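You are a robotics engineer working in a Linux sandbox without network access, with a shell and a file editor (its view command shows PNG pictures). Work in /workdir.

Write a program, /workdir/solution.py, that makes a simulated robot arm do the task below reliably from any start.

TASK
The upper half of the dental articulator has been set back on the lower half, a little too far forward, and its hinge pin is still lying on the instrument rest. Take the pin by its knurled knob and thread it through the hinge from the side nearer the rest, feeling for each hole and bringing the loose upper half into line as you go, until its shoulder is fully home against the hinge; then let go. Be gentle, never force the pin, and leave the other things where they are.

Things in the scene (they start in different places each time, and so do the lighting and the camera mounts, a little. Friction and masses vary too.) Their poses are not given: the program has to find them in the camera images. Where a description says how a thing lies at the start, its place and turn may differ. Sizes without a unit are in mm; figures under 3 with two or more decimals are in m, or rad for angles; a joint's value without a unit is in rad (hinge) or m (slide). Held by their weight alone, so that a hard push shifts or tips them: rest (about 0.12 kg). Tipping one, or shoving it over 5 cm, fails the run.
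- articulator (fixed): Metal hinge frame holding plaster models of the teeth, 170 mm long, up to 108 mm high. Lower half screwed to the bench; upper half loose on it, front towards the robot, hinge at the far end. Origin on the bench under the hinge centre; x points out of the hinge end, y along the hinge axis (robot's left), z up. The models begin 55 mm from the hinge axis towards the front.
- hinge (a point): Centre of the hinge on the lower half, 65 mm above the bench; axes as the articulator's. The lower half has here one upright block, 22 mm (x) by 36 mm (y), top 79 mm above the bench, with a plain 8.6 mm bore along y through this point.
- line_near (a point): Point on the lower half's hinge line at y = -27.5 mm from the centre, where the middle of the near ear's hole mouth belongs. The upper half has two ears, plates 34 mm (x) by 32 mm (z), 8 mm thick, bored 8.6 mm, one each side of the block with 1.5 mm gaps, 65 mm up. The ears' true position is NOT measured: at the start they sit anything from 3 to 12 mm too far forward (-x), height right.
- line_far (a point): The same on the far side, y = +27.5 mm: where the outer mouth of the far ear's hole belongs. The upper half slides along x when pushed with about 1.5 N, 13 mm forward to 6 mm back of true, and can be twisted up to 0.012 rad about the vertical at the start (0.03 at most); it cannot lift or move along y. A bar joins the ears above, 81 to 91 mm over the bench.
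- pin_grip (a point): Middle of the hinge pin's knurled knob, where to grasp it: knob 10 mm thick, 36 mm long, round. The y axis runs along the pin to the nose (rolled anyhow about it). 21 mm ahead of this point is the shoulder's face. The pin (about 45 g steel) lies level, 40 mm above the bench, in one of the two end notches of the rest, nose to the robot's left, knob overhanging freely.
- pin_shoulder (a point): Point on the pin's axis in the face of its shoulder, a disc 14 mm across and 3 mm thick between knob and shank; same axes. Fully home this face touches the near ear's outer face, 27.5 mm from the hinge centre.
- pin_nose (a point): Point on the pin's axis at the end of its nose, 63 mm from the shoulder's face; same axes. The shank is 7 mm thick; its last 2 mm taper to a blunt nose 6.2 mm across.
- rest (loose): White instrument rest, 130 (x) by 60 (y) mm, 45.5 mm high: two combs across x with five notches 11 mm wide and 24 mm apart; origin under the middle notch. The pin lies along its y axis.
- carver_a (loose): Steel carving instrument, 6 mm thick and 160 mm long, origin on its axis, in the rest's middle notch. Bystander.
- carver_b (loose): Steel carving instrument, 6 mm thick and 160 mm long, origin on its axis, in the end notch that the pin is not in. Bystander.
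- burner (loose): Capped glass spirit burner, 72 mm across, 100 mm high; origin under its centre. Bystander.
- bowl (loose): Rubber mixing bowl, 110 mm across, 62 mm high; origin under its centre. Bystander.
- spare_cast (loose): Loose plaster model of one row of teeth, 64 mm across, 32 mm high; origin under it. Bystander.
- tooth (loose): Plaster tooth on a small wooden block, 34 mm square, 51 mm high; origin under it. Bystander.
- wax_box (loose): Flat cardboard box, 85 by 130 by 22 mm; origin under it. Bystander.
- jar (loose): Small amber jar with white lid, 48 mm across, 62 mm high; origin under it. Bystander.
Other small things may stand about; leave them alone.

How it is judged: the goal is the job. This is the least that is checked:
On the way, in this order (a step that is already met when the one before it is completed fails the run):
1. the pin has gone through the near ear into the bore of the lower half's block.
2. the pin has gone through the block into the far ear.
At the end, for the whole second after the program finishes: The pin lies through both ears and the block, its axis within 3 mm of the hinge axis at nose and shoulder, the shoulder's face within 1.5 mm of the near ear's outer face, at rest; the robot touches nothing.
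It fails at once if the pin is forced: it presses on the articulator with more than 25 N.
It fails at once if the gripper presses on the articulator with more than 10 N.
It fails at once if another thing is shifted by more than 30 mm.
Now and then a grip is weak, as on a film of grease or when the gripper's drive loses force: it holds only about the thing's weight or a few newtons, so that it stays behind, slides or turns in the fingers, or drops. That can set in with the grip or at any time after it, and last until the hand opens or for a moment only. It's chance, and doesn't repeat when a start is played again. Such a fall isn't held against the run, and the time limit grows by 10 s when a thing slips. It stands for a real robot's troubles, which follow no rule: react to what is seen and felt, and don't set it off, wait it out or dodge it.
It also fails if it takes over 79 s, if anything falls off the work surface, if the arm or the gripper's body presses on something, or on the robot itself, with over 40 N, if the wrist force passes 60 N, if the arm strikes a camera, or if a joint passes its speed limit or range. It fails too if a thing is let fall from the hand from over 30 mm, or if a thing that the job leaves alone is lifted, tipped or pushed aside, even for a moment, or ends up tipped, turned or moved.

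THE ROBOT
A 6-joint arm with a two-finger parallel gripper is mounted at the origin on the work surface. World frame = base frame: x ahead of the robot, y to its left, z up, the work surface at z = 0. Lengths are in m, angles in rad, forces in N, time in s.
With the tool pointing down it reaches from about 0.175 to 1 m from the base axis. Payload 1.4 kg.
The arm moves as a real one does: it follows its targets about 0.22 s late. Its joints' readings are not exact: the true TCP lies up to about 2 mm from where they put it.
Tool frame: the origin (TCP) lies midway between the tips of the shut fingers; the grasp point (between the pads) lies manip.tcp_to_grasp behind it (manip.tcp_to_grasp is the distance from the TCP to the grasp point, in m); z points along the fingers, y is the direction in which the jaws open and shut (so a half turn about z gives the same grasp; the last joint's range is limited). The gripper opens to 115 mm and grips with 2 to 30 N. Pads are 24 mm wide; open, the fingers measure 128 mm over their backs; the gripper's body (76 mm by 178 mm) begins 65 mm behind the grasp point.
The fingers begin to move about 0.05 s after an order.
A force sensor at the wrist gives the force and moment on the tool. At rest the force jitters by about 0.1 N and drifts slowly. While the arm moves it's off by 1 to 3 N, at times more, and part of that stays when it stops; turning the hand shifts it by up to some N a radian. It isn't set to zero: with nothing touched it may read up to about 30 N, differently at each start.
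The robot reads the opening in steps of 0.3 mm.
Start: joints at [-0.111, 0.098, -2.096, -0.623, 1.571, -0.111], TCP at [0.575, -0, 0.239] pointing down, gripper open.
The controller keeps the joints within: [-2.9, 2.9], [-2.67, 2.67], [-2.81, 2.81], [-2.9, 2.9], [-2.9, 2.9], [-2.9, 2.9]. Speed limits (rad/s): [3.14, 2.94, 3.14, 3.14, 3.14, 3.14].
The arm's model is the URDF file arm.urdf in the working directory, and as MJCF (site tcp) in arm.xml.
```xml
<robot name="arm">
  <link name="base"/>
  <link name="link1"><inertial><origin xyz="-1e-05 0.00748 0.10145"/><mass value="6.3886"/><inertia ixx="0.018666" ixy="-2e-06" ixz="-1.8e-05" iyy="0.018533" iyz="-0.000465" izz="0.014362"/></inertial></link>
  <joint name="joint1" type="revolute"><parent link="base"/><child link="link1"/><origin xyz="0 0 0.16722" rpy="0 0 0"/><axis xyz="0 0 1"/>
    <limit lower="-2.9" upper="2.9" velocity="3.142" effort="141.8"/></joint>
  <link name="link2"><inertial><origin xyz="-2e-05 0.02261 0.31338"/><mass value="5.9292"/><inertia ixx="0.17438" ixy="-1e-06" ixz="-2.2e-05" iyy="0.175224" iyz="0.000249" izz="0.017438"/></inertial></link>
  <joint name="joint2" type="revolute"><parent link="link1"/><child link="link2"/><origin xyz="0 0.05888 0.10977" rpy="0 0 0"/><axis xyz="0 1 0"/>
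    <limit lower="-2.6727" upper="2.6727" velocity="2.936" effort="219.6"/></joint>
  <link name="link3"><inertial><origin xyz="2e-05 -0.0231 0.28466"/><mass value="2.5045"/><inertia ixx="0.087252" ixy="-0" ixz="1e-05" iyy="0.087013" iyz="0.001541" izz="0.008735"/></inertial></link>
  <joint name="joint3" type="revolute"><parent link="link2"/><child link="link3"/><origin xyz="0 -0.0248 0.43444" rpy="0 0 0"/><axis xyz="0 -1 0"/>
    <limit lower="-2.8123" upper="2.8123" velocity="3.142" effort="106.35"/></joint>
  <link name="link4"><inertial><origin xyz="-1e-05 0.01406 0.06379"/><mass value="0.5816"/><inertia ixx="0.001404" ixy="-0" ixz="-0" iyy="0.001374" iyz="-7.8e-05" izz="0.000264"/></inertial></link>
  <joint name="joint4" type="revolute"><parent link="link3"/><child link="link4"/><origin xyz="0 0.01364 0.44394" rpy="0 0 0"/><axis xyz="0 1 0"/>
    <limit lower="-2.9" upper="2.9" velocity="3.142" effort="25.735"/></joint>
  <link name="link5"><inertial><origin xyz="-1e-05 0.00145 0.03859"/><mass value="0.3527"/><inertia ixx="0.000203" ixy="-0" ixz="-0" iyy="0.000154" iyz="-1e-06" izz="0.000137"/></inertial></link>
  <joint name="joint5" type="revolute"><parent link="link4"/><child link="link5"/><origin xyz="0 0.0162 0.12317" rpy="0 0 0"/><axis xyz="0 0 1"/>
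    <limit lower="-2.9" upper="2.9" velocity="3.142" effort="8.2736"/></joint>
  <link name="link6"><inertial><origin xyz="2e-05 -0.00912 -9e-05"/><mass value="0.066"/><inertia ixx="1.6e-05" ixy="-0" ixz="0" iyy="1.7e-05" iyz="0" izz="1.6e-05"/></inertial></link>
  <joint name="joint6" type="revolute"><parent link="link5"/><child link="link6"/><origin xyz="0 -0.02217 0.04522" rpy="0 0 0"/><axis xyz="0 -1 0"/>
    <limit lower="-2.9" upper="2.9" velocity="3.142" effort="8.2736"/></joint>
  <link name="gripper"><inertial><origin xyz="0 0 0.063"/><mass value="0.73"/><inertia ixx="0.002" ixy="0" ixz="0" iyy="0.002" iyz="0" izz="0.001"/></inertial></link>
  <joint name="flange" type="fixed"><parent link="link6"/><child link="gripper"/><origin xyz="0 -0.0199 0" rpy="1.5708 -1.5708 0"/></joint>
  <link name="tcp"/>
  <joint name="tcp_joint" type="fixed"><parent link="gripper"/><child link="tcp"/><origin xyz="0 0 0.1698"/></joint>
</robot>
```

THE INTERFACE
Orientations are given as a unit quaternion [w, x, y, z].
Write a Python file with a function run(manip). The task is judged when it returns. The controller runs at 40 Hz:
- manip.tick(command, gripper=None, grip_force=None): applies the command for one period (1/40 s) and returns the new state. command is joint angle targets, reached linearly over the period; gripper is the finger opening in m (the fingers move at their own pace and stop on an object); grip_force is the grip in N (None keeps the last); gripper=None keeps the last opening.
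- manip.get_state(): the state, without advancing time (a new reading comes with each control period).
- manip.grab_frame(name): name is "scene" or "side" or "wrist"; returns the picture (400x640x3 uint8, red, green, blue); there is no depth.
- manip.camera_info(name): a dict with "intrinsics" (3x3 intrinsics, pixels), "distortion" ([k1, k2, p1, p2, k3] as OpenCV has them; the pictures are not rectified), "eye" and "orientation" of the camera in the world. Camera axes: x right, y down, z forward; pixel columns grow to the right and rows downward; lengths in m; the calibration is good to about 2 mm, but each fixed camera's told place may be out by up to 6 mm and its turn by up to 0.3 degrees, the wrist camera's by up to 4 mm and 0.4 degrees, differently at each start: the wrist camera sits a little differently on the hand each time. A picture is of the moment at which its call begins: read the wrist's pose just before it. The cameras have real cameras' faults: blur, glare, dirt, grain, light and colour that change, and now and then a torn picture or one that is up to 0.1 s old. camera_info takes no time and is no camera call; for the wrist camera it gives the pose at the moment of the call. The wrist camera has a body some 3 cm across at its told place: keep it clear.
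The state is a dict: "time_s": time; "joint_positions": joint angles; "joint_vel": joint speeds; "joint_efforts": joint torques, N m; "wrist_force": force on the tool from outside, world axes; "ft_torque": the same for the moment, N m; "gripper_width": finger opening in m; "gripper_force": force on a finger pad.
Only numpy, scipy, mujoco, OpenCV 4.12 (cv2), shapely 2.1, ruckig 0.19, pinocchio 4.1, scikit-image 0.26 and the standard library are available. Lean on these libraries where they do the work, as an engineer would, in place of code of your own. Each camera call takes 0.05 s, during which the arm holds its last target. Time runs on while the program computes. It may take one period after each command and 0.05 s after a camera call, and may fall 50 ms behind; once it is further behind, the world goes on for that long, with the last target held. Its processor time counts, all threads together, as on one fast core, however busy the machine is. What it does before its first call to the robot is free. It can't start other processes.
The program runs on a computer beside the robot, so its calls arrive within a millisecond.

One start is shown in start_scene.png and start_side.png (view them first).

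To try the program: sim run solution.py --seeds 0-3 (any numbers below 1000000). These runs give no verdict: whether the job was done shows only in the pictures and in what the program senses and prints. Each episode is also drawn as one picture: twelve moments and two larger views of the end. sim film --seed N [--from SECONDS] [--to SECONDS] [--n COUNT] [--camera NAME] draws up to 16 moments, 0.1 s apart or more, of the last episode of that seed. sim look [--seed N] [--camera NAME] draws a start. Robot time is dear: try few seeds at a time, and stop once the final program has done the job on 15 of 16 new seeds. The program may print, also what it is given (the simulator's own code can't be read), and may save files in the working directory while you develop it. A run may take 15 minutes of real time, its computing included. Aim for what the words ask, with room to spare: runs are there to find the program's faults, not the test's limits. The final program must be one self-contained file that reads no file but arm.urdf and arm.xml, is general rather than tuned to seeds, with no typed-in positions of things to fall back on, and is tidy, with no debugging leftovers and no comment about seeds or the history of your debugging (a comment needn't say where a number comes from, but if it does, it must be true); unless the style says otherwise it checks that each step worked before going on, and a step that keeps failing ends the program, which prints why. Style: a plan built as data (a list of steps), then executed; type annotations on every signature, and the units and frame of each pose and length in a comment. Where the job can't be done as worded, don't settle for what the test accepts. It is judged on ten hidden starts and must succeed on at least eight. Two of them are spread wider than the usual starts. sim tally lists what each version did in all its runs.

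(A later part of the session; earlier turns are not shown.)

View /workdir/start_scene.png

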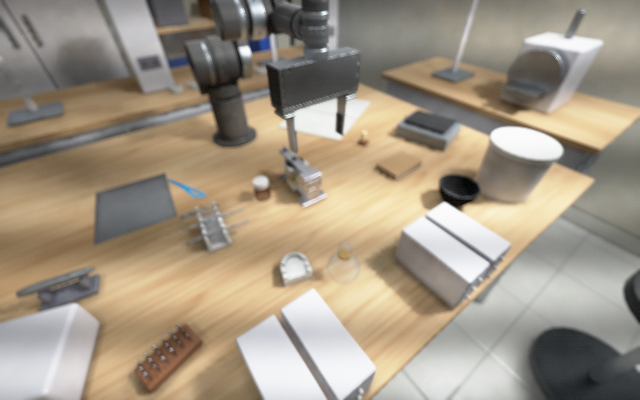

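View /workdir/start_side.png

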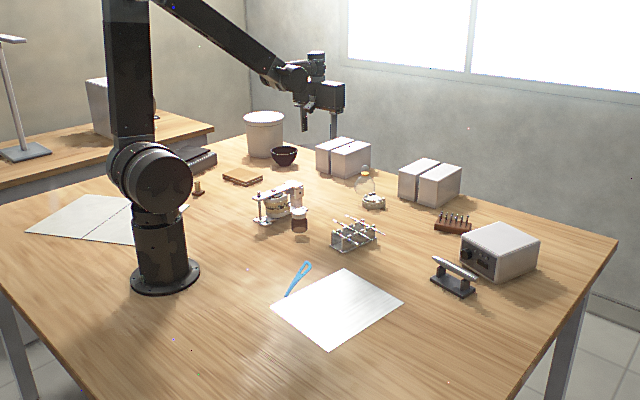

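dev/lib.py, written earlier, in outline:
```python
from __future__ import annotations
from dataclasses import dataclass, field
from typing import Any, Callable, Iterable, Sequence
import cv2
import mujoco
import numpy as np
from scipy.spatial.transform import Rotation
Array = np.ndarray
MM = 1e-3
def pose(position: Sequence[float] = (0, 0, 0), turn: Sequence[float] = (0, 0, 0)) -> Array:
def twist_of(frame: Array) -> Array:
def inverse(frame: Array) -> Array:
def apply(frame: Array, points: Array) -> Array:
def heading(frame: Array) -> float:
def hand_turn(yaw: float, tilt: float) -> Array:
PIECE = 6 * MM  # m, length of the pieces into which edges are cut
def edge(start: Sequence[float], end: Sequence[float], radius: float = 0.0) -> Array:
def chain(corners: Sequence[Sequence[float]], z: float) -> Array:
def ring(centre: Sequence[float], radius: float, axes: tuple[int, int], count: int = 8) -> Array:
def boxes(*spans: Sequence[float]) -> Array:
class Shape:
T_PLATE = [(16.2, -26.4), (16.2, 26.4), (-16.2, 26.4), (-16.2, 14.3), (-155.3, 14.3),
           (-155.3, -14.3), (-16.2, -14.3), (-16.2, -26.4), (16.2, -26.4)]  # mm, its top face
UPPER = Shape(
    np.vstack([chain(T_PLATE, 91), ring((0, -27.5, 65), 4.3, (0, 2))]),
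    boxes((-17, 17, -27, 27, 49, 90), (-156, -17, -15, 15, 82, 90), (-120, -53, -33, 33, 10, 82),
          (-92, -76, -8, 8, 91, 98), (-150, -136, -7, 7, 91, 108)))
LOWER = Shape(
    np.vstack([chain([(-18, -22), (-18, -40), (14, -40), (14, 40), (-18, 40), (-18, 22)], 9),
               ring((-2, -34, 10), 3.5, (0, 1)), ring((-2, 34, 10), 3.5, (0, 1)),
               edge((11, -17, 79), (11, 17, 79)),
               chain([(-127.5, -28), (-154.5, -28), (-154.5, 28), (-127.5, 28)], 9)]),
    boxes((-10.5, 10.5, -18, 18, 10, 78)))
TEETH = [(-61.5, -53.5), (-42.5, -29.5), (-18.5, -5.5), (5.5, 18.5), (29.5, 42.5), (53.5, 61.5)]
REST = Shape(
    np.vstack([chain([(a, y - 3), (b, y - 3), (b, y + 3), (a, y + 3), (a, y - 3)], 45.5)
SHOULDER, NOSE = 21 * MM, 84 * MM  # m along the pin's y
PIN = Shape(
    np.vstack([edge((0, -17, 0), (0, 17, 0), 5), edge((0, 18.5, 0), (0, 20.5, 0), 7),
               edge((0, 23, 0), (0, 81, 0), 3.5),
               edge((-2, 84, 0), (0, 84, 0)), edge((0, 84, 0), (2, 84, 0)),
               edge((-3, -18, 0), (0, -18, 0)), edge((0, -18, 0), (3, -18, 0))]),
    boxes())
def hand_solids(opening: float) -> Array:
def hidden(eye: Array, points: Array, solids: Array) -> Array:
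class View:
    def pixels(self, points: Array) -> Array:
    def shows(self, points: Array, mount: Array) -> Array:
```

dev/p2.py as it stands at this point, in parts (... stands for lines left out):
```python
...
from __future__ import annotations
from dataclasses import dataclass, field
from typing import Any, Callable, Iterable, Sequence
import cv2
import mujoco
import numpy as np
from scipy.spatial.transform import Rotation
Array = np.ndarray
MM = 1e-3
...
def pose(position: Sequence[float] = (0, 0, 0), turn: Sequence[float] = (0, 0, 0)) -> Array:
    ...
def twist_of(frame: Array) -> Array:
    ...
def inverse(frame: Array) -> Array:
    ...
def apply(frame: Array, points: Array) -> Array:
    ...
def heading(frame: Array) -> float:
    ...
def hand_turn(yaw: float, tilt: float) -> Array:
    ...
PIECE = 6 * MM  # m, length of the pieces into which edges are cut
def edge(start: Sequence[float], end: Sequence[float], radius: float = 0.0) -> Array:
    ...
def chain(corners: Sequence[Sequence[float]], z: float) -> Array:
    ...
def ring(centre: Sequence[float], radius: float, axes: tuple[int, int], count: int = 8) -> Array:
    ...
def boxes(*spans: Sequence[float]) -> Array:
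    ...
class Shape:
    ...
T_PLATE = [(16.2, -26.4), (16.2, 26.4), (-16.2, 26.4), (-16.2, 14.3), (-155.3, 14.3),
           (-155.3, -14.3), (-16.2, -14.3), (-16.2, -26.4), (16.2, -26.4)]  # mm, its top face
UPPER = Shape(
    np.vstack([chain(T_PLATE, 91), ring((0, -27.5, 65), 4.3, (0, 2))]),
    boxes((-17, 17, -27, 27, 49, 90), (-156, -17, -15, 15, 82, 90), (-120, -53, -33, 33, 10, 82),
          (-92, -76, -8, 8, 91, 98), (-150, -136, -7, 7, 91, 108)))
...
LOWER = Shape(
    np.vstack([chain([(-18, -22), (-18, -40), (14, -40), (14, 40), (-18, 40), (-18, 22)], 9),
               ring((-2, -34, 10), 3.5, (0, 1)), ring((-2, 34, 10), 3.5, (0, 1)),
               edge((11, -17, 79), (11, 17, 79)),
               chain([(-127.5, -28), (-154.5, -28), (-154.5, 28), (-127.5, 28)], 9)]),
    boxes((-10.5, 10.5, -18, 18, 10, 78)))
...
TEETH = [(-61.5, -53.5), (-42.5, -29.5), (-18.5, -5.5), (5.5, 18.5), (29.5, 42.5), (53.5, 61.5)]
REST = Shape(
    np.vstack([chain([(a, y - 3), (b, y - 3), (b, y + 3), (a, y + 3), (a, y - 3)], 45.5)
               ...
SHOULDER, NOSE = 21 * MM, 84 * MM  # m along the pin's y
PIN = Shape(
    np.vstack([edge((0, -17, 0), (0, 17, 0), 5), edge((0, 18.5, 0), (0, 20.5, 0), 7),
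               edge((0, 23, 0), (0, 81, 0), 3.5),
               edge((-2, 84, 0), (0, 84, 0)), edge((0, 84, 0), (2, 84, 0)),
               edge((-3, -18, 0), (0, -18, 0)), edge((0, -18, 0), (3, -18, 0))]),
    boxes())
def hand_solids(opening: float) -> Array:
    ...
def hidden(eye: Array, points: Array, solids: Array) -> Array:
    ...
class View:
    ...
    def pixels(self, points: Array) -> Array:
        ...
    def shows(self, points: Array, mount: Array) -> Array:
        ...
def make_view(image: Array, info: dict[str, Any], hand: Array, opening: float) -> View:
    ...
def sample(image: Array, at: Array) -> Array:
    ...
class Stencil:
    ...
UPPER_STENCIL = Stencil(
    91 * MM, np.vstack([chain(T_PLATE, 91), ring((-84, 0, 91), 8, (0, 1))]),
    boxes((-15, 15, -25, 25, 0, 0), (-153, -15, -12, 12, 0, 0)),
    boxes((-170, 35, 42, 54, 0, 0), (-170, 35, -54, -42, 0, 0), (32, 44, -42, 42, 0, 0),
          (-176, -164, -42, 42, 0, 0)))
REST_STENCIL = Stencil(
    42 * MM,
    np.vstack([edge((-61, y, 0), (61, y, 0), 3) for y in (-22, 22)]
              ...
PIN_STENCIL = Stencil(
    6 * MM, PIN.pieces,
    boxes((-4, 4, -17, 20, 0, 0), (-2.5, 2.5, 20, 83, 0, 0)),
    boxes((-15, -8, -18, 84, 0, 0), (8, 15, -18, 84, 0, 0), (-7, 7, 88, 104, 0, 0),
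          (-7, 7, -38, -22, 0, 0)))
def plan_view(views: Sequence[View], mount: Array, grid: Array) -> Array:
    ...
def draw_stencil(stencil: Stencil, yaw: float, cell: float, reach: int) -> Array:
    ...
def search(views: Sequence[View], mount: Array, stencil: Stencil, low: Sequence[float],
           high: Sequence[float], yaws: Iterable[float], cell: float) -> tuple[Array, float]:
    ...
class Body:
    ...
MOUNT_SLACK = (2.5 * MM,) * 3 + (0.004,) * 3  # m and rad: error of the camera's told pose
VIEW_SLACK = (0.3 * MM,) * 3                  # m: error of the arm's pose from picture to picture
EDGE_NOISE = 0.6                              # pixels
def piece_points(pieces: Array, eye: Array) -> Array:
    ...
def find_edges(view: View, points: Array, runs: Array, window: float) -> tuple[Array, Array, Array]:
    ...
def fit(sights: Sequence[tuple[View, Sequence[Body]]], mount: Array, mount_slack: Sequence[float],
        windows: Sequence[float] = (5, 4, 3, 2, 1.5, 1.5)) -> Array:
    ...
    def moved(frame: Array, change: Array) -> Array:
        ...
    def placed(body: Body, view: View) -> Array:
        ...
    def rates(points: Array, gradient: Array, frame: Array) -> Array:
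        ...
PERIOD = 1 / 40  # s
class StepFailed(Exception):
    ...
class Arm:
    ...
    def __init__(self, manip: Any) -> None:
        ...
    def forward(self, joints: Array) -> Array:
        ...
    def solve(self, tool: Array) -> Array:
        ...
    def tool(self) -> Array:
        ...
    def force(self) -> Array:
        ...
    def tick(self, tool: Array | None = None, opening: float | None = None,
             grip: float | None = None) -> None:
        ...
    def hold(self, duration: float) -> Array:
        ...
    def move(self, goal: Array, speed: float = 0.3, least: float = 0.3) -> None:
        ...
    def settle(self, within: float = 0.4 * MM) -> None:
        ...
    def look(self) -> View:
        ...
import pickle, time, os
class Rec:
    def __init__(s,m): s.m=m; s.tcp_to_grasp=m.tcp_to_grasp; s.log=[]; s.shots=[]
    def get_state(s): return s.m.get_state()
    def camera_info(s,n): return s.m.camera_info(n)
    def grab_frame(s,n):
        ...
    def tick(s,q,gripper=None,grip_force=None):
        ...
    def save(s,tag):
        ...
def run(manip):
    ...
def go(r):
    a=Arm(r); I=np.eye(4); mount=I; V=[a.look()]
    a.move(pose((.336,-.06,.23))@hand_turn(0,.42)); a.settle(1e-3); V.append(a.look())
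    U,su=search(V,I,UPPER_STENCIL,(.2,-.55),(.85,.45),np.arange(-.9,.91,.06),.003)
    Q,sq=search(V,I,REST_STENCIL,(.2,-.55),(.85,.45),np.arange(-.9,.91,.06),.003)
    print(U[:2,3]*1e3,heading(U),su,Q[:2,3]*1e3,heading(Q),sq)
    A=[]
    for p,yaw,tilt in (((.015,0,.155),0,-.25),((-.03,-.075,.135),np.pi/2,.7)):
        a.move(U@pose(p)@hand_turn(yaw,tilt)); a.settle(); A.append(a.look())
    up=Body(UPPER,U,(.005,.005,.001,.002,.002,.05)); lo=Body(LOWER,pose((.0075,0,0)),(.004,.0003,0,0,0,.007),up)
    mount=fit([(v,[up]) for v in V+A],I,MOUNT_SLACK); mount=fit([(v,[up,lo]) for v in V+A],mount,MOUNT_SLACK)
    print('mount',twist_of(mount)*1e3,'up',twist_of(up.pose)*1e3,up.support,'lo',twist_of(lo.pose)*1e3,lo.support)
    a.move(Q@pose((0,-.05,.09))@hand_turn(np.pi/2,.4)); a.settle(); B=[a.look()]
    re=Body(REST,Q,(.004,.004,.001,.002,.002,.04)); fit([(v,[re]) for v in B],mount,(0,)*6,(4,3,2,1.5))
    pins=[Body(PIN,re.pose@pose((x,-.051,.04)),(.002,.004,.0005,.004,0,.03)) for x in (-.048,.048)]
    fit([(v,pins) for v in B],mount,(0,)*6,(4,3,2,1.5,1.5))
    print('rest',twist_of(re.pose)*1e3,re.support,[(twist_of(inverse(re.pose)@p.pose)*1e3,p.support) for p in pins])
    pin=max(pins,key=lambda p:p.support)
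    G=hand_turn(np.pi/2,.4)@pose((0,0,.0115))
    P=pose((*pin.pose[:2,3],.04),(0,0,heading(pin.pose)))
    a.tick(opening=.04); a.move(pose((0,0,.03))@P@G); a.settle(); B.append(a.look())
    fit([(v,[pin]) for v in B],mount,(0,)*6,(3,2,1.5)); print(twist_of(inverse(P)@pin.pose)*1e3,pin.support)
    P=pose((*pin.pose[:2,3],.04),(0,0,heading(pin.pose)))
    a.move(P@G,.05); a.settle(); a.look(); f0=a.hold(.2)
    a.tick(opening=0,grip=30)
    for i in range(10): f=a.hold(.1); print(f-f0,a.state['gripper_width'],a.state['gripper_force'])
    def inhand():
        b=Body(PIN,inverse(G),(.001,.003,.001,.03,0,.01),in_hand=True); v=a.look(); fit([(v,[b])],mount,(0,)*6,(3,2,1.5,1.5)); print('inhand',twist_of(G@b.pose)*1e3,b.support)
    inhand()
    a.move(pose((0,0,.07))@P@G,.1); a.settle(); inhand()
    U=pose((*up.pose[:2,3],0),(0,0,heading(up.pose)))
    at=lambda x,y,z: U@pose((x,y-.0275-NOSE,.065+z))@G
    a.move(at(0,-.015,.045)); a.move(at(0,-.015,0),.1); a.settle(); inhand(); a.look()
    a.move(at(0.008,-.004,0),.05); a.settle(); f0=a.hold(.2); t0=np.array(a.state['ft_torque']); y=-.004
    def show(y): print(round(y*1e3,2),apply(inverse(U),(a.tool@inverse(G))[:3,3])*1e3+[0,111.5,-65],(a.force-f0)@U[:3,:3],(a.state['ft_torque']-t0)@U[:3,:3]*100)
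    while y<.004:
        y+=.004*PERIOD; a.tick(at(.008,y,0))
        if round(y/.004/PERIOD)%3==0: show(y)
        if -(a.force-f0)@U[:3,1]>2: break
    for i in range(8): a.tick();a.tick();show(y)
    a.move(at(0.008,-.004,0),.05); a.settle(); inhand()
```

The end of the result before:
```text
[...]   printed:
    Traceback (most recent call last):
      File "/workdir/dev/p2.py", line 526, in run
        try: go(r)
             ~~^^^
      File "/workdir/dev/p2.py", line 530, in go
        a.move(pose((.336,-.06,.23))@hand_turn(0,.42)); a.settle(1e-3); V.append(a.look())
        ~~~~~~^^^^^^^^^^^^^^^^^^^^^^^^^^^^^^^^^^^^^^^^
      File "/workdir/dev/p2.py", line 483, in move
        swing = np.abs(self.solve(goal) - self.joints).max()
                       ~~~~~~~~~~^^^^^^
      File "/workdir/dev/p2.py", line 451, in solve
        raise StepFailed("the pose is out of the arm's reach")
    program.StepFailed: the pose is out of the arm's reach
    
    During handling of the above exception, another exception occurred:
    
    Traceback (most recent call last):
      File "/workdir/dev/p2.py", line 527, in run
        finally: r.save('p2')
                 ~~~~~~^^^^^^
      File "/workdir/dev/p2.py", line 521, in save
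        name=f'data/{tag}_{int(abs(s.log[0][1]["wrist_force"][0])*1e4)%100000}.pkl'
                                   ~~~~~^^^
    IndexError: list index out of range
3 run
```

```bash
cd /workdir; cat > dev/t2.py <<'E'
import sys; sys.path.insert(0,'dev')
from lib import *
np.set_printoptions(precision=2,suppress=True)
class M:
    def get_state(s): return dict(joint_positions=[-0.111, 0.098, -2.096, -0.623, 1.571, -0.111])
a=Arm(M()); a.model.jnt_range[:,1]=9
for p,y,t in [((.336,-.06,.23),0,.42),((.336,-.06,.3),0,.3),((.38,-.06,.26),0,.3),((.40,-.06,.28),0,.3),((.35,-.3,.03),1.,.4),((.35,-.3,.03),2.2,.4),((.35,-.2,.03),1.,.4),((.45,-.05,.055),1.2,.4),((.45,-.05,.055),1.9,.4),((.42,-.08,.135),1.2,.7),((.7,.2,.155),0,-.25),((.3,-.15,0),0,.4),((.4,-.15,0),0,.4),((.5,-.15,0),-2.5,.4)]:
    print(p,y,t,a.solve(pose(p)@hand_turn(y,t)))
E
python dev/t2.py
```

```text
(0.336, -0.06, 0.23) 0 0.42 [-0.49 -0.68 -2.86 -0.98  1.76 -0.45]
(0.336, -0.06, 0.3) 0 0.3 [-0.45 -0.82 -2.66 -0.54  1.7  -0.43]
(0.38, -0.06, 0.26) 0 0.3 [-0.39 -0.54 -2.66 -0.83  1.68 -0.37]
(0.4, -0.06, 0.28) 0 0.3 [-0.36 -0.5  -2.6  -0.8   1.68 -0.35]
(0.35, -0.3, 0.03) 1.0 0.4 [-1.01  0.4  -2.42 -1.07  1.93 -2.05]
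(0.35, -0.3, 0.03) 2.2 0.4 [-0.86  0.39 -2.24 -0.66  1.6  -3.07]
(0.35, -0.2, 0.03) 1.0 0.4 [-0.88  0.36 -2.6  -1.26  1.95 -1.91]
(0.45, -0.05, 0.055) 1.2 0.4 [-0.44  0.36 -2.52 -1.28  1.97 -1.65]
(0.45, -0.05, 0.055) 1.9 0.4 [-0.39  0.3  -2.38 -0.83  1.87 -2.33]
(0.42, -0.08, 0.135) 1.2 0.7 [-0.66  0.04 -2.53 -0.77  2.24 -1.94]
(0.7, 0.2, 0.155) 0 -0.25 [ 0.18  0.58 -1.56 -0.32  1.61  0.17]
(0.3, -0.15, 0) 0 0.4 [-0.85  1.06 -2.78 -2.54  1.87 -0.81]
(0.4, -0.15, 0) 0 0.4 [-0.62  0.86 -2.61 -2.23  1.8  -0.59]
(0.5, -0.15, 0) -2.5 0.4 [-0.29  0.56 -2.17 -0.92  1.25  2.25]
```

```bash
cd /workdir; cat >> dev/t2.py <<'E'
for lean in (-.3,-.15,0,.15,.3): print(lean,a.solve(pose((.42,-.4,.04),(0,0,.7))@pose(turn=(0,lean,0))@hand_turn(np.pi/2,.4)))
print(a.solve(pose((.37,-.06,.29))@hand_turn(0,.3)))
E
python dev/t2.py | tail -6
sed -i 's/a.move(pose((.336,-.06,.23))@hand_turn(0,.42)); a.settle(1e-3); V.append(a.look())/a.tick(opening=.006); a.move(pose((.37,-.06,.29))@hand_turn(0,.3)); a.settle(1e-3); V.append(a.look()); a.tick(opening=.115)/' dev/p2.py
sim run dev/p2.py --seeds 1,13,24
```

```text
-0.3 [-0.96  0.55 -1.92 -0.47  1.81 -3.34]
-0.15 [-0.92  0.55 -1.92 -0.49  1.69 -3.24]
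0 [-0.87  0.55 -1.92 -0.5   1.57 -3.14]
0.15 [-0.83  0.56 -1.91 -0.48  1.45 -3.04]
0.3 [-0.78  0.57 -1.89 -0.45  1.33 -2.94]
[-0.4  -0.65 -2.63 -0.69  1.69 -0.38]
seed 1: ran (21.07 s, 0.68 s of it while the program computed)
  peaks (forces smoothed over 0.04 s; joint_speed as a share of its limit): {'wrist_N': 5.61, 'joint_speed': 0.63}
  printed:
    [656. 104.] 0.23999999999999877 1.039131999015808 [ 578. -268.] -0.18000000000000066 0.710557222366333
    mount [ 1.92 -1.91  0.44  0.66  2.08 -0.74] up [656.78 102.    -0.47  -0.89   1.17 266.23] 0.9546925566343042 lo [9.63 0.15 0.   0.   0.   0.02] 0.9178082191780822
    rest [ 575.76 -269.31   -0.41    0.02    0.06 -168.48] 0.640625 [(array([-47.9 , -50.48,  39.97,  -0.24,   0.  , -41.8 ]), 0.5263157894736842), (array([ 48.76, -51.  ,  40.02,   0.12,  -0.  , -31.69]), 0.5263157894736842)]
    [ 0.13 -0.06 -0.44 -0.49  0.05 -4.58] 0.5789473684210527
    [-0.02 -0.07  0.01] 0.033517 0.0
    [ 0.05 -0.14  0.02] 0.018836000000000002 0.06788061233237386
    [0.26 0.09 0.23] 0.009418000000000001 29.869791318196803
    [-0.18 -0.02  0.23] 0.009418000000000001 29.868406194727868
    [-0.2  -0.03  0.21] 0.009418000000000001 29.86817518249154
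    [-0.15 -0.09  0.15] 0.009418000000000001 29.868333663325757
    [-0.16 -0.05  0.14] 0.009418000000000001 29.868311318568885
    [-0.13 -0.05  0.16] 0.009418000000000001 29.868245150428265
    [-0.13 -0.04  0.19] 0.009418000000000001 29.868250996805727
    [-0.15 -0.09  0.22] 0.009418000000000001 29.868263960815966
    inhand [ 1.04 -0.94  0.5  17.07  0.   -8.1 ] 0.6153846153846154
    inhand [-0.39 -0.98  0.39 13.52  0.   -4.65] 0.8076923076923077
    inhand [-0.19 -0.92  0.47 15.97  0.   -2.16] 0.5
    -3.9 [ 7.94 -4.16  0.07] [ 0.02  0.09 -0.02] [ 1.26  1.21 -0.28]
    -3.6 [ 7.96 -4.16  0.08] [ 0.02  0.   -0.1 ] [2.34 1.27 1.76]
    -3.3 [ 8.01 -4.1   0.11] [-0.12 -0.04 -0.01] [ 0.7  -1.9   1.93]
    -3.0 [ 8.12 -3.91  0.14] [-0.02 -0.08 -0.38] [0.29 0.78 1.75]
    -2.7 [ 8.23 -3.67  0.16] [-0.08 -0.08 -0.31] [1.4  2.38 0.89]
    -2.4 [ 8.38 -3.43  0.22] [ 0.16  0.07 -0.17] [0.79 0.99 1.77]
    -2.1 [ 8.48 -3.19  0.22] [ 0.03  0.06 -0.11] [ 0.5   0.89 -0.05]
    -1.8 [ 8.36 -2.83  0.06] [-0.13 -0.03 -0.1 ] [ 1.11 -1.18  0.66]
    -1.5 [ 8.14 -2.41 -0.18] [ 0.39  0.59 -0.16] [1.79 0.69 0.34]
    -1.2 [ 7.99 -2.04 -0.39] [ 0.12  0.25 -0.13] [0.77 0.23 1.86]
    -0.9 [ 7.91 -1.7  -0.53] [0.35 0.13 0.12] [-0.46  0.05  0.75]
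    -0.6 [ 7.88 -1.4  -0.61] [ 0.18  0.25 -0.12] [1.43 0.36 2.23]
    -0.3 [ 7.83 -1.06 -0.69] [ 0.2   0.25 -0.14] [2.47 0.16 0.36]
    -0.0 [ 7.84 -0.79 -0.6 ] [ 0.31  0.14 -0.04] [ 1.16 -1.04  2.76]
    0.3 [ 7.92 -0.51 -0.37] [0.21 0.04 0.09] [1.52 1.08 1.13]
    0.6 [ 7.96 -0.22 -0.22] [ 0.25 -0.1   0.23] [ 0.81 -2.11  1.48]
    0.9 [ 8.01  0.02 -0.06] [ 0.21 -0.81 -0.02] [-12.57   0.49   1.79]
    1.2 [8.04 0.07 0.04] [ 0.09 -1.82 -0.15] [-28.82   2.48   3.86]
    1.4 [8.02 0.1  0.09] [-0.19 -2.93 -0.01] [-49.5    3.3    3.72]
    1.4 [8.02 0.14 0.12] [-0.21 -3.63 -0.03] [-61.3    4.23   5.3 ]
    1.4 [8.04 0.15 0.19] [-0.23 -4.29 -0.18] [-71.62   3.59   4.9 ]
    1.4 [8.04 0.17 0.21] [-0.16 -4.86 -0.23] [-80.76   4.49   6.08]
    1.4 [8.04 0.21 0.21] [-0.06 -5.43 -0.15] [-89.49   5.48   5.95]
    1.4 [8.04 0.22 0.24] [-0.06 -5.67 -0.1 ] [-91.65   1.95   2.27]
    1.4 [8.06 0.22 0.26] [-0.01 -5.58 -0.28] [-93.72   1.03   3.23]
    1.4 [8.07 0.21 0.25] [ 0.12 -5.54 -0.19] [-94.19   2.71   3.16]
    inhand [ 0.4  -0.94  0.43 12.99 -0.   -7.16] 0.5384615384615384
    saved data/p2_14575.pkl
seed 13: ran (21.15 s, 0.62 s of it while the program computed)
  peaks (forces smoothed over 0.04 s; joint_speed as a share of its limit): {'wrist_N': 22.26, 'joint_speed': 0.62}
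  printed:
    [629. 131.] -0.12000000000000076 1.0712155103683472 [ 482. -178.] -0.4800000000000004 0.7713571786880493
    mount [-1.16 -0.25  0.6  -1.71 -2.36 -1.54] up [ 627.07  131.38    1.54   -1.23    0.57 -137.73] 0.9829351535836177 lo [ 5.27  0.23  0.    0.    0.   -3.86] 0.9328358208955224
    rest [ 479.55 -179.08   -0.21    0.03    0.01 -457.91] 0.484375 [(array([-47.83, -51.  ,  40.03,   0.16,   0.  ,  20.05]), 0.631578947368421), (array([ 46.7 , -49.45,  40.  ,   0.16,  -0.  , -18.28]), 0.47368421052631576)]
    [ 0.43 -0.26 -0.02  0.58  0.01  1.06] 0.618421052631579
    [-0.03 -0.03 -0.02] 0.033517 0.0
    [-0.14  0.03 -0.06] 0.018836000000000002 0.0
    [-0.09 -0.16 -0.14] 0.004986 30.00178925693035
    [-0.2  -0.07 -0.26] 0.004986 29.91348087787628
    [-0.18 -0.09 -0.15] 0.004986 29.913106597959995
    [-0.12 -0.15 -0.17] 0.004986 29.91315398365259
    [-0.12 -0.15 -0.17] 0.004986 29.91317991167307
    [-0.14 -0.16 -0.22] 0.004986 29.913043677806854
    [-0.07 -0.14 -0.16] 0.004986 29.913053177297115
    [-0.12 -0.16 -0.16] 0.004986 29.91311050951481
    inhand [-1.11 -0.    0.01 -0.73  0.    2.67] 0.56
    inhand [-1.05  0.18 -0.06 -0.43  0.    3.34] 0.5833333333333334
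    inhand [-1.21  2.27  0.12  9.28 -0.    1.22] 0.5185185185185185
    -3.9 [ 8.85 -9.18 -0.69] [ 0.09 -0.07 -0.03] [ 0.4   1.11 -2.09]
    -3.6 [ 8.86 -9.16 -0.67] [-0.06  0.05  0.  ] [ 1.97  0.4  -2.04]
    -3.3 [ 8.89 -9.18 -0.67] [-0.15 -0.37 -0.02] [-5.56 -0.29 -2.8 ]
    -3.0 [ 8.89 -9.12 -0.68] [-0.12 -0.99  0.08] [-16.79  -0.38  -2.5 ]
    -2.7 [ 8.96 -9.09 -0.64] [ 0.03 -1.75  0.09] [-27.98  -0.22  -2.05]
    -2.6 [ 8.99 -9.04 -0.69] [-0.05 -2.69  0.21] [-40.27   0.05  -3.04]
    -2.6 [ 9.   -9.   -0.73] [-0.19 -3.08  0.03] [-48.94   1.34  -3.41]
    -2.6 [ 9.02 -9.   -0.76] [-0.09 -3.41  0.11] [-50.83   1.11  -3.07]
    -2.6 [ 9.04 -8.97 -0.76] [-0.15 -3.55  0.1 ] [-57.08   0.39  -3.78]
    -2.6 [ 9.04 -8.96 -0.78] [-0.05 -3.6   0.08] [-56.27  -0.84  -1.99]
    -2.6 [ 9.08 -8.97 -0.74] [-0.07 -3.64  0.1 ] [-58.88  -0.31  -3.02]
    -2.6 [ 9.07 -8.97 -0.76] [-0.16 -3.71  0.13] [-58.07   0.77  -4.22]
    -2.6 [ 9.08 -8.98 -0.74] [-0.08 -3.73  0.09] [-59.75   1.33  -3.37]
    inhand [ 0.46  0.58 -0.09 -3.62  0.    2.48] 0.3333333333333333
    saved data/p2_23461.pkl
seed 24: ran (22.45 s, 0.68 s of it while the program computed)
  peaks (forces smoothed over 0.04 s; joint_speed as a share of its limit): {'wrist_N': 51.05, 'joint_speed': 0.63}
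  printed:
    [482. 185.] -8.881784197001252e-16 1.026882529258728 [ 455. -193.] -0.24000000000000066 0.7512891292572021
    mount [ 1.16  1.27  0.09 -9.02  6.61 -3.77] up [478.8  180.17   0.38   0.05  -0.27   9.79] 0.9708333333333333 lo [ 7.2  -0.1   0.    0.    0.   -0.18] 0.9214285714285714
    rest [ 456.15 -193.95    0.01    0.05    0.03 -285.33] 0.15625 [(array([-49.14, -49.73,  40.03,  -0.05,  -0.  , -20.39]), 0.47368421052631576), (array([ 47.99, -50.31,  40.  ,   0.03,   0.  ,  -6.04]), 0.47368421052631576)]
    [-0.32 -0.02 -0.06 -0.16  0.04 12.77] 0.40789473684210525
    [ 13.55  -4.49 -15.7 ] 0.033517 17.80485204026718
    [ 9.34 -2.19 -9.75] 0.031855 43.05806475521422
    [ 7.97 -1.59 -7.48] 0.031855 43.048046054591396
    [ 7.95 -1.61 -7.45] 0.031855 43.049049099427066
    [ 7.98 -1.57 -7.42] 0.031855 43.04819911335471
    [ 7.96 -1.6  -7.46] 0.031855 43.04702314543647
    [ 7.95 -1.57 -7.45] 0.031855 43.04774933977569
    [ 7.94 -1.58 -7.45] 0.031855 43.04833299379425
    [ 7.92 -1.59 -7.41] 0.031855 43.05284734989982
    [ 7.96 -1.58 -7.4 ] 0.031855 43.047785035987545
    inhand [ 0.58 -1.05  0.08  1.16 -0.    0.38] 0.21052631578947367
    inhand [0.15 0.   0.01 1.65 0.   5.5 ] 0.18421052631578946
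    inhand [-1.26 -1.41 -0.04 -0.   -0.    4.42] 0.42105263157894735
    -3.9 [ 7.98 -4.07  0.01] [-0.07 -0.01  0.01] [ 0.33  0.89 -1.56]
    -3.6 [ 7.97 -4.04  0.  ] [0.08 0.06 0.06] [-0.91 -2.18  0.11]
    -3.3 [ 8.   -3.95  0.03] [ 0.04 -0.22  0.11] [ 1.4  -0.27 -2.11]
    -3.0 [ 8.05 -3.77  0.09] [ 0.21 -0.1   0.08] [-1.03 -0.49 -0.89]
    -2.7 [ 8.07 -3.51  0.13] [-0.05  0.11  0.04] [ 1.52 -0.46 -2.59]
    -2.4 [ 8.1  -3.24  0.18] [-0.13  0.21  0.19] [ 0.72 -2.38 -0.03]
    -2.1 [ 8.09 -2.94  0.14] [-0.17  0.24 -0.05] [-0.43  0.83 -1.91]
    -1.8 [ 8.08 -2.65  0.08] [ 0.08  0.18 -0.08] [ 0.59 -1.15  1.13]
    -1.5 [ 8.06 -2.35  0.04] [-0.02  0.42 -0.09] [ 0.98 -0.22 -0.13]
    -1.2 [ 8.08 -2.05  0.05] [-0.02  0.14  0.05] [ 1.52 -2.1   0.31]
    -0.9 [ 8.11 -1.76  0.06] [ 0.31 -0.04  0.07] [ 1.   -1.61 -1.43]
    -0.6 [ 8.1  -1.46  0.06] [0.24 0.3  0.24] [-0.26 -0.75  1.14]
    -0.3 [ 8.12 -1.16  0.06] [0.28 0.33 0.07] [-0.7  -2.63 -1.13]
    -0.0 [ 8.14 -0.87  0.07] [0.6  0.1  0.05] [ 0.87 -1.37 -1.61]
    0.3 [ 8.17 -0.58  0.09] [0.45 0.2  0.18] [-0.6  -0.7   0.46]
    0.6 [ 8.18 -0.28  0.09] [ 0.39 -0.15  0.14] [-1.07 -0.12 -1.21]
    0.9 [8.19 0.02 0.1 ] [ 0.26 -0.03  0.38] [-1.05 -0.19  0.97]
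    1.2 [8.23 0.32 0.13] [ 0.09 -0.1   0.13] [ 0.79 -1.42  0.37]
    1.5 [8.22 0.63 0.12] [ 0.12 -0.05  0.07] [-1.91 -0.89  0.5 ]
    1.8 [8.24 0.91 0.12] [0.25 0.09 0.22] [-1.66 -1.59  0.34]
    2.1 [8.25 1.21 0.13] [ 0.62 -0.16  0.17] [-2.39  0.69  0.65]
    2.4 [8.26 1.52 0.14] [ 0.13 -0.14  0.12] [-0.92 -0.06 -0.36]
    2.7 [8.25 1.81 0.13] [ 0.33 -0.06  0.3 ] [-0.89 -2.21  0.6 ]
    3.0 [8.14 2.13 0.07] [0.09 0.14 0.11] [-1.57 -1.56  0.54]
    3.3 [8.08 2.43 0.04] [-0.04  0.24  0.23] [ 0.14 -2.67  1.11]
    3.6 [8.03 2.75 0.  ] [0.35 0.06 0.26] [-0.65 -1.71  0.28]
    3.9 [8.03 3.04 0.02] [ 0.38 -0.03  0.08] [-0.59 -0.56  0.89]
    4.1 [8.01 3.44 0.01] [ 0.03 -0.15  0.03] [-0.81 -2.32  0.33]
    4.1 [ 8.    3.62 -0.01] [-0.25 -0.02  0.17] [-1.2  -1.68  0.45]
    4.1 [ 7.99  3.81 -0.01] [-0.07 -0.1   0.34] [-0.19  0.47 -1.56]
    4.1 [ 8.    3.92 -0.01] [-0.11 -0.09  0.21] [-1.15 -1.49 -1.04]
    4.1 [ 8.    3.99 -0.01] [ 0.16 -0.27  0.22] [-1.43  0.75  0.4 ]
    4.1 [8.02 4.03 0.  ] [ 0.13 -0.21  0.11] [-2.1  -1.43 -0.96]
    4.1 [8.   4.06 0.  ] [ 0.18 -0.06  0.11] [-1.24 -2.2  -1.57]
    4.1 [ 8.    4.08 -0.01] [ 0.12 -0.06  0.19] [-0.74 -0.45  0.03]
    inhand [-0.54 -0.85 -0.15 -5.61  0.   -3.09] 0.23684210526315788
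    saved data/p2_17440.pkl
seed 1 drawn, picture: /workdir/pics/film_8_1.png
seed 13 drawn, picture: /workdir/pics/film_8_13.png
seed 24 drawn, picture: /workdir/pics/film_8_24.png
3 run
```

```bash
cd /workdir; cat > dev/off.py <<'E'
import sys,pickle,time,glob; sys.path.insert(0,'dev')
import importlib,os
L=importlib.import_module(os.environ.get('LIB','lib')); globals().update({k:v for k,v in vars(L).items() if not k.startswith('__')})
np.set_printoptions(precision=2,suppress=True,linewidth=170)
class M:
    def get_state(s): return dict(joint_positions=[-0.111, 0.098, -2.096, -0.623, 1.571, -0.111])
arm=Arm(M()); I=np.eye(4)
def load(f):
    S,Lg=pickle.load(open(f,'rb')); V=[]
    for im,c,st in S:
        v=make_view(im,c,arm.forward(st['joint_positions']),st['gripper_width']); v.im=im; v.t=st['time_s']; V.append(v)
    return V,Lg
def world(b,v): return v.hand@b.pose if b.in_hand else world(b.parent,v)@b.pose if b.parent else b.pose
def draw(v,bodies,mount,w=200,h=150,k=3,centre=None,gain=True):
    im=v.im[:,:,::-1].astype(np.float32)
    if gain: im=im*140/np.median(im[:280])
    im=cv2.resize(np.clip(im,0,255).astype(np.uint8),None,fx=k,fy=k,interpolation=cv2.INTER_CUBIC); allp=[]
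    for b in bodies:
        T=inverse(v.camera@mount)@world(b,v); loc=piece_points(b.shape.pieces,inverse(T)[:3,3]); sh=v.shows(apply(world(b,v),loc),mount)
        for o in bodies:
            To=inverse(v.camera@mount)@world(o,v); sh&=~hidden(inverse(To)[:3,3],apply(inverse(To)@T,loc),o.shape.solids)
        u=v.pixels(apply(T,loc)); allp.append(u)
        for p in u[sh]: cv2.circle(im,tuple(np.rint(((p+.5)*k-.5)*8).astype(int)),7,(0,0,255),-1,cv2.LINE_AA,3)
    if centre is None: p=np.vstack(allp); centre=(p.min(0)+p.max(0))/2
    x=int(np.clip(centre[0]-w/2,0,640-w)); y=int(np.clip(centre[1]-h/2,0,400-h))
    return im[y*k:(y+h)*k,x*k:(x+w)*k]
def sheet(ims,n,f='pics/m.png'):
    ims=ims+[ims[0]*0]*(-len(ims)%n); cv2.imwrite(f,np.vstack([np.hstack(ims[i:i+n]) for i in range(0,len(ims),n)]))
E
cat > dev/t3.py <<'E'
from off import *
out=[]
for f in ['14575','23461','17440']:
    V,_=load(f'data/p2_{f}.pkl')
    U,su=search(V[:2],I,UPPER_STENCIL,(.2,-.55),(.85,.45),np.arange(-.9,.91,.06),.003)
    Q,sq=search(V[:2],I,REST_STENCIL,(.2,-.55),(.85,.45),np.arange(-.9,.91,.06),.003)
    up=Body(UPPER,U,(.005,.005,.001,.002,.002,.05)); lo=Body(LOWER,pose((.0075,0,0)),(.004,.0003,0,0,0,.007),up)
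    mount=fit([(v,[up]) for v in V[:4]],I,MOUNT_SLACK); mount=fit([(v,[up,lo]) for v in V[:4]],mount,MOUNT_SLACK)
    re=Body(REST,Q,(.004,.004,.001,.002,.002,.04)); fit([(V[4],[re])],mount,(0,)*6,(4,3,2,1.5))
    out+=[draw(V[2],[up,lo],mount),draw(V[3],[up,lo],mount),draw(V[4],[re],mount)]
    if f=='14575': extra=[draw(V[i],[up,lo],mount,centre=(320,170)) for i in (6,8,9)]
sheet(out+extra,3)
E
python dev/t3.py
```

View /workdir/pics/m.png

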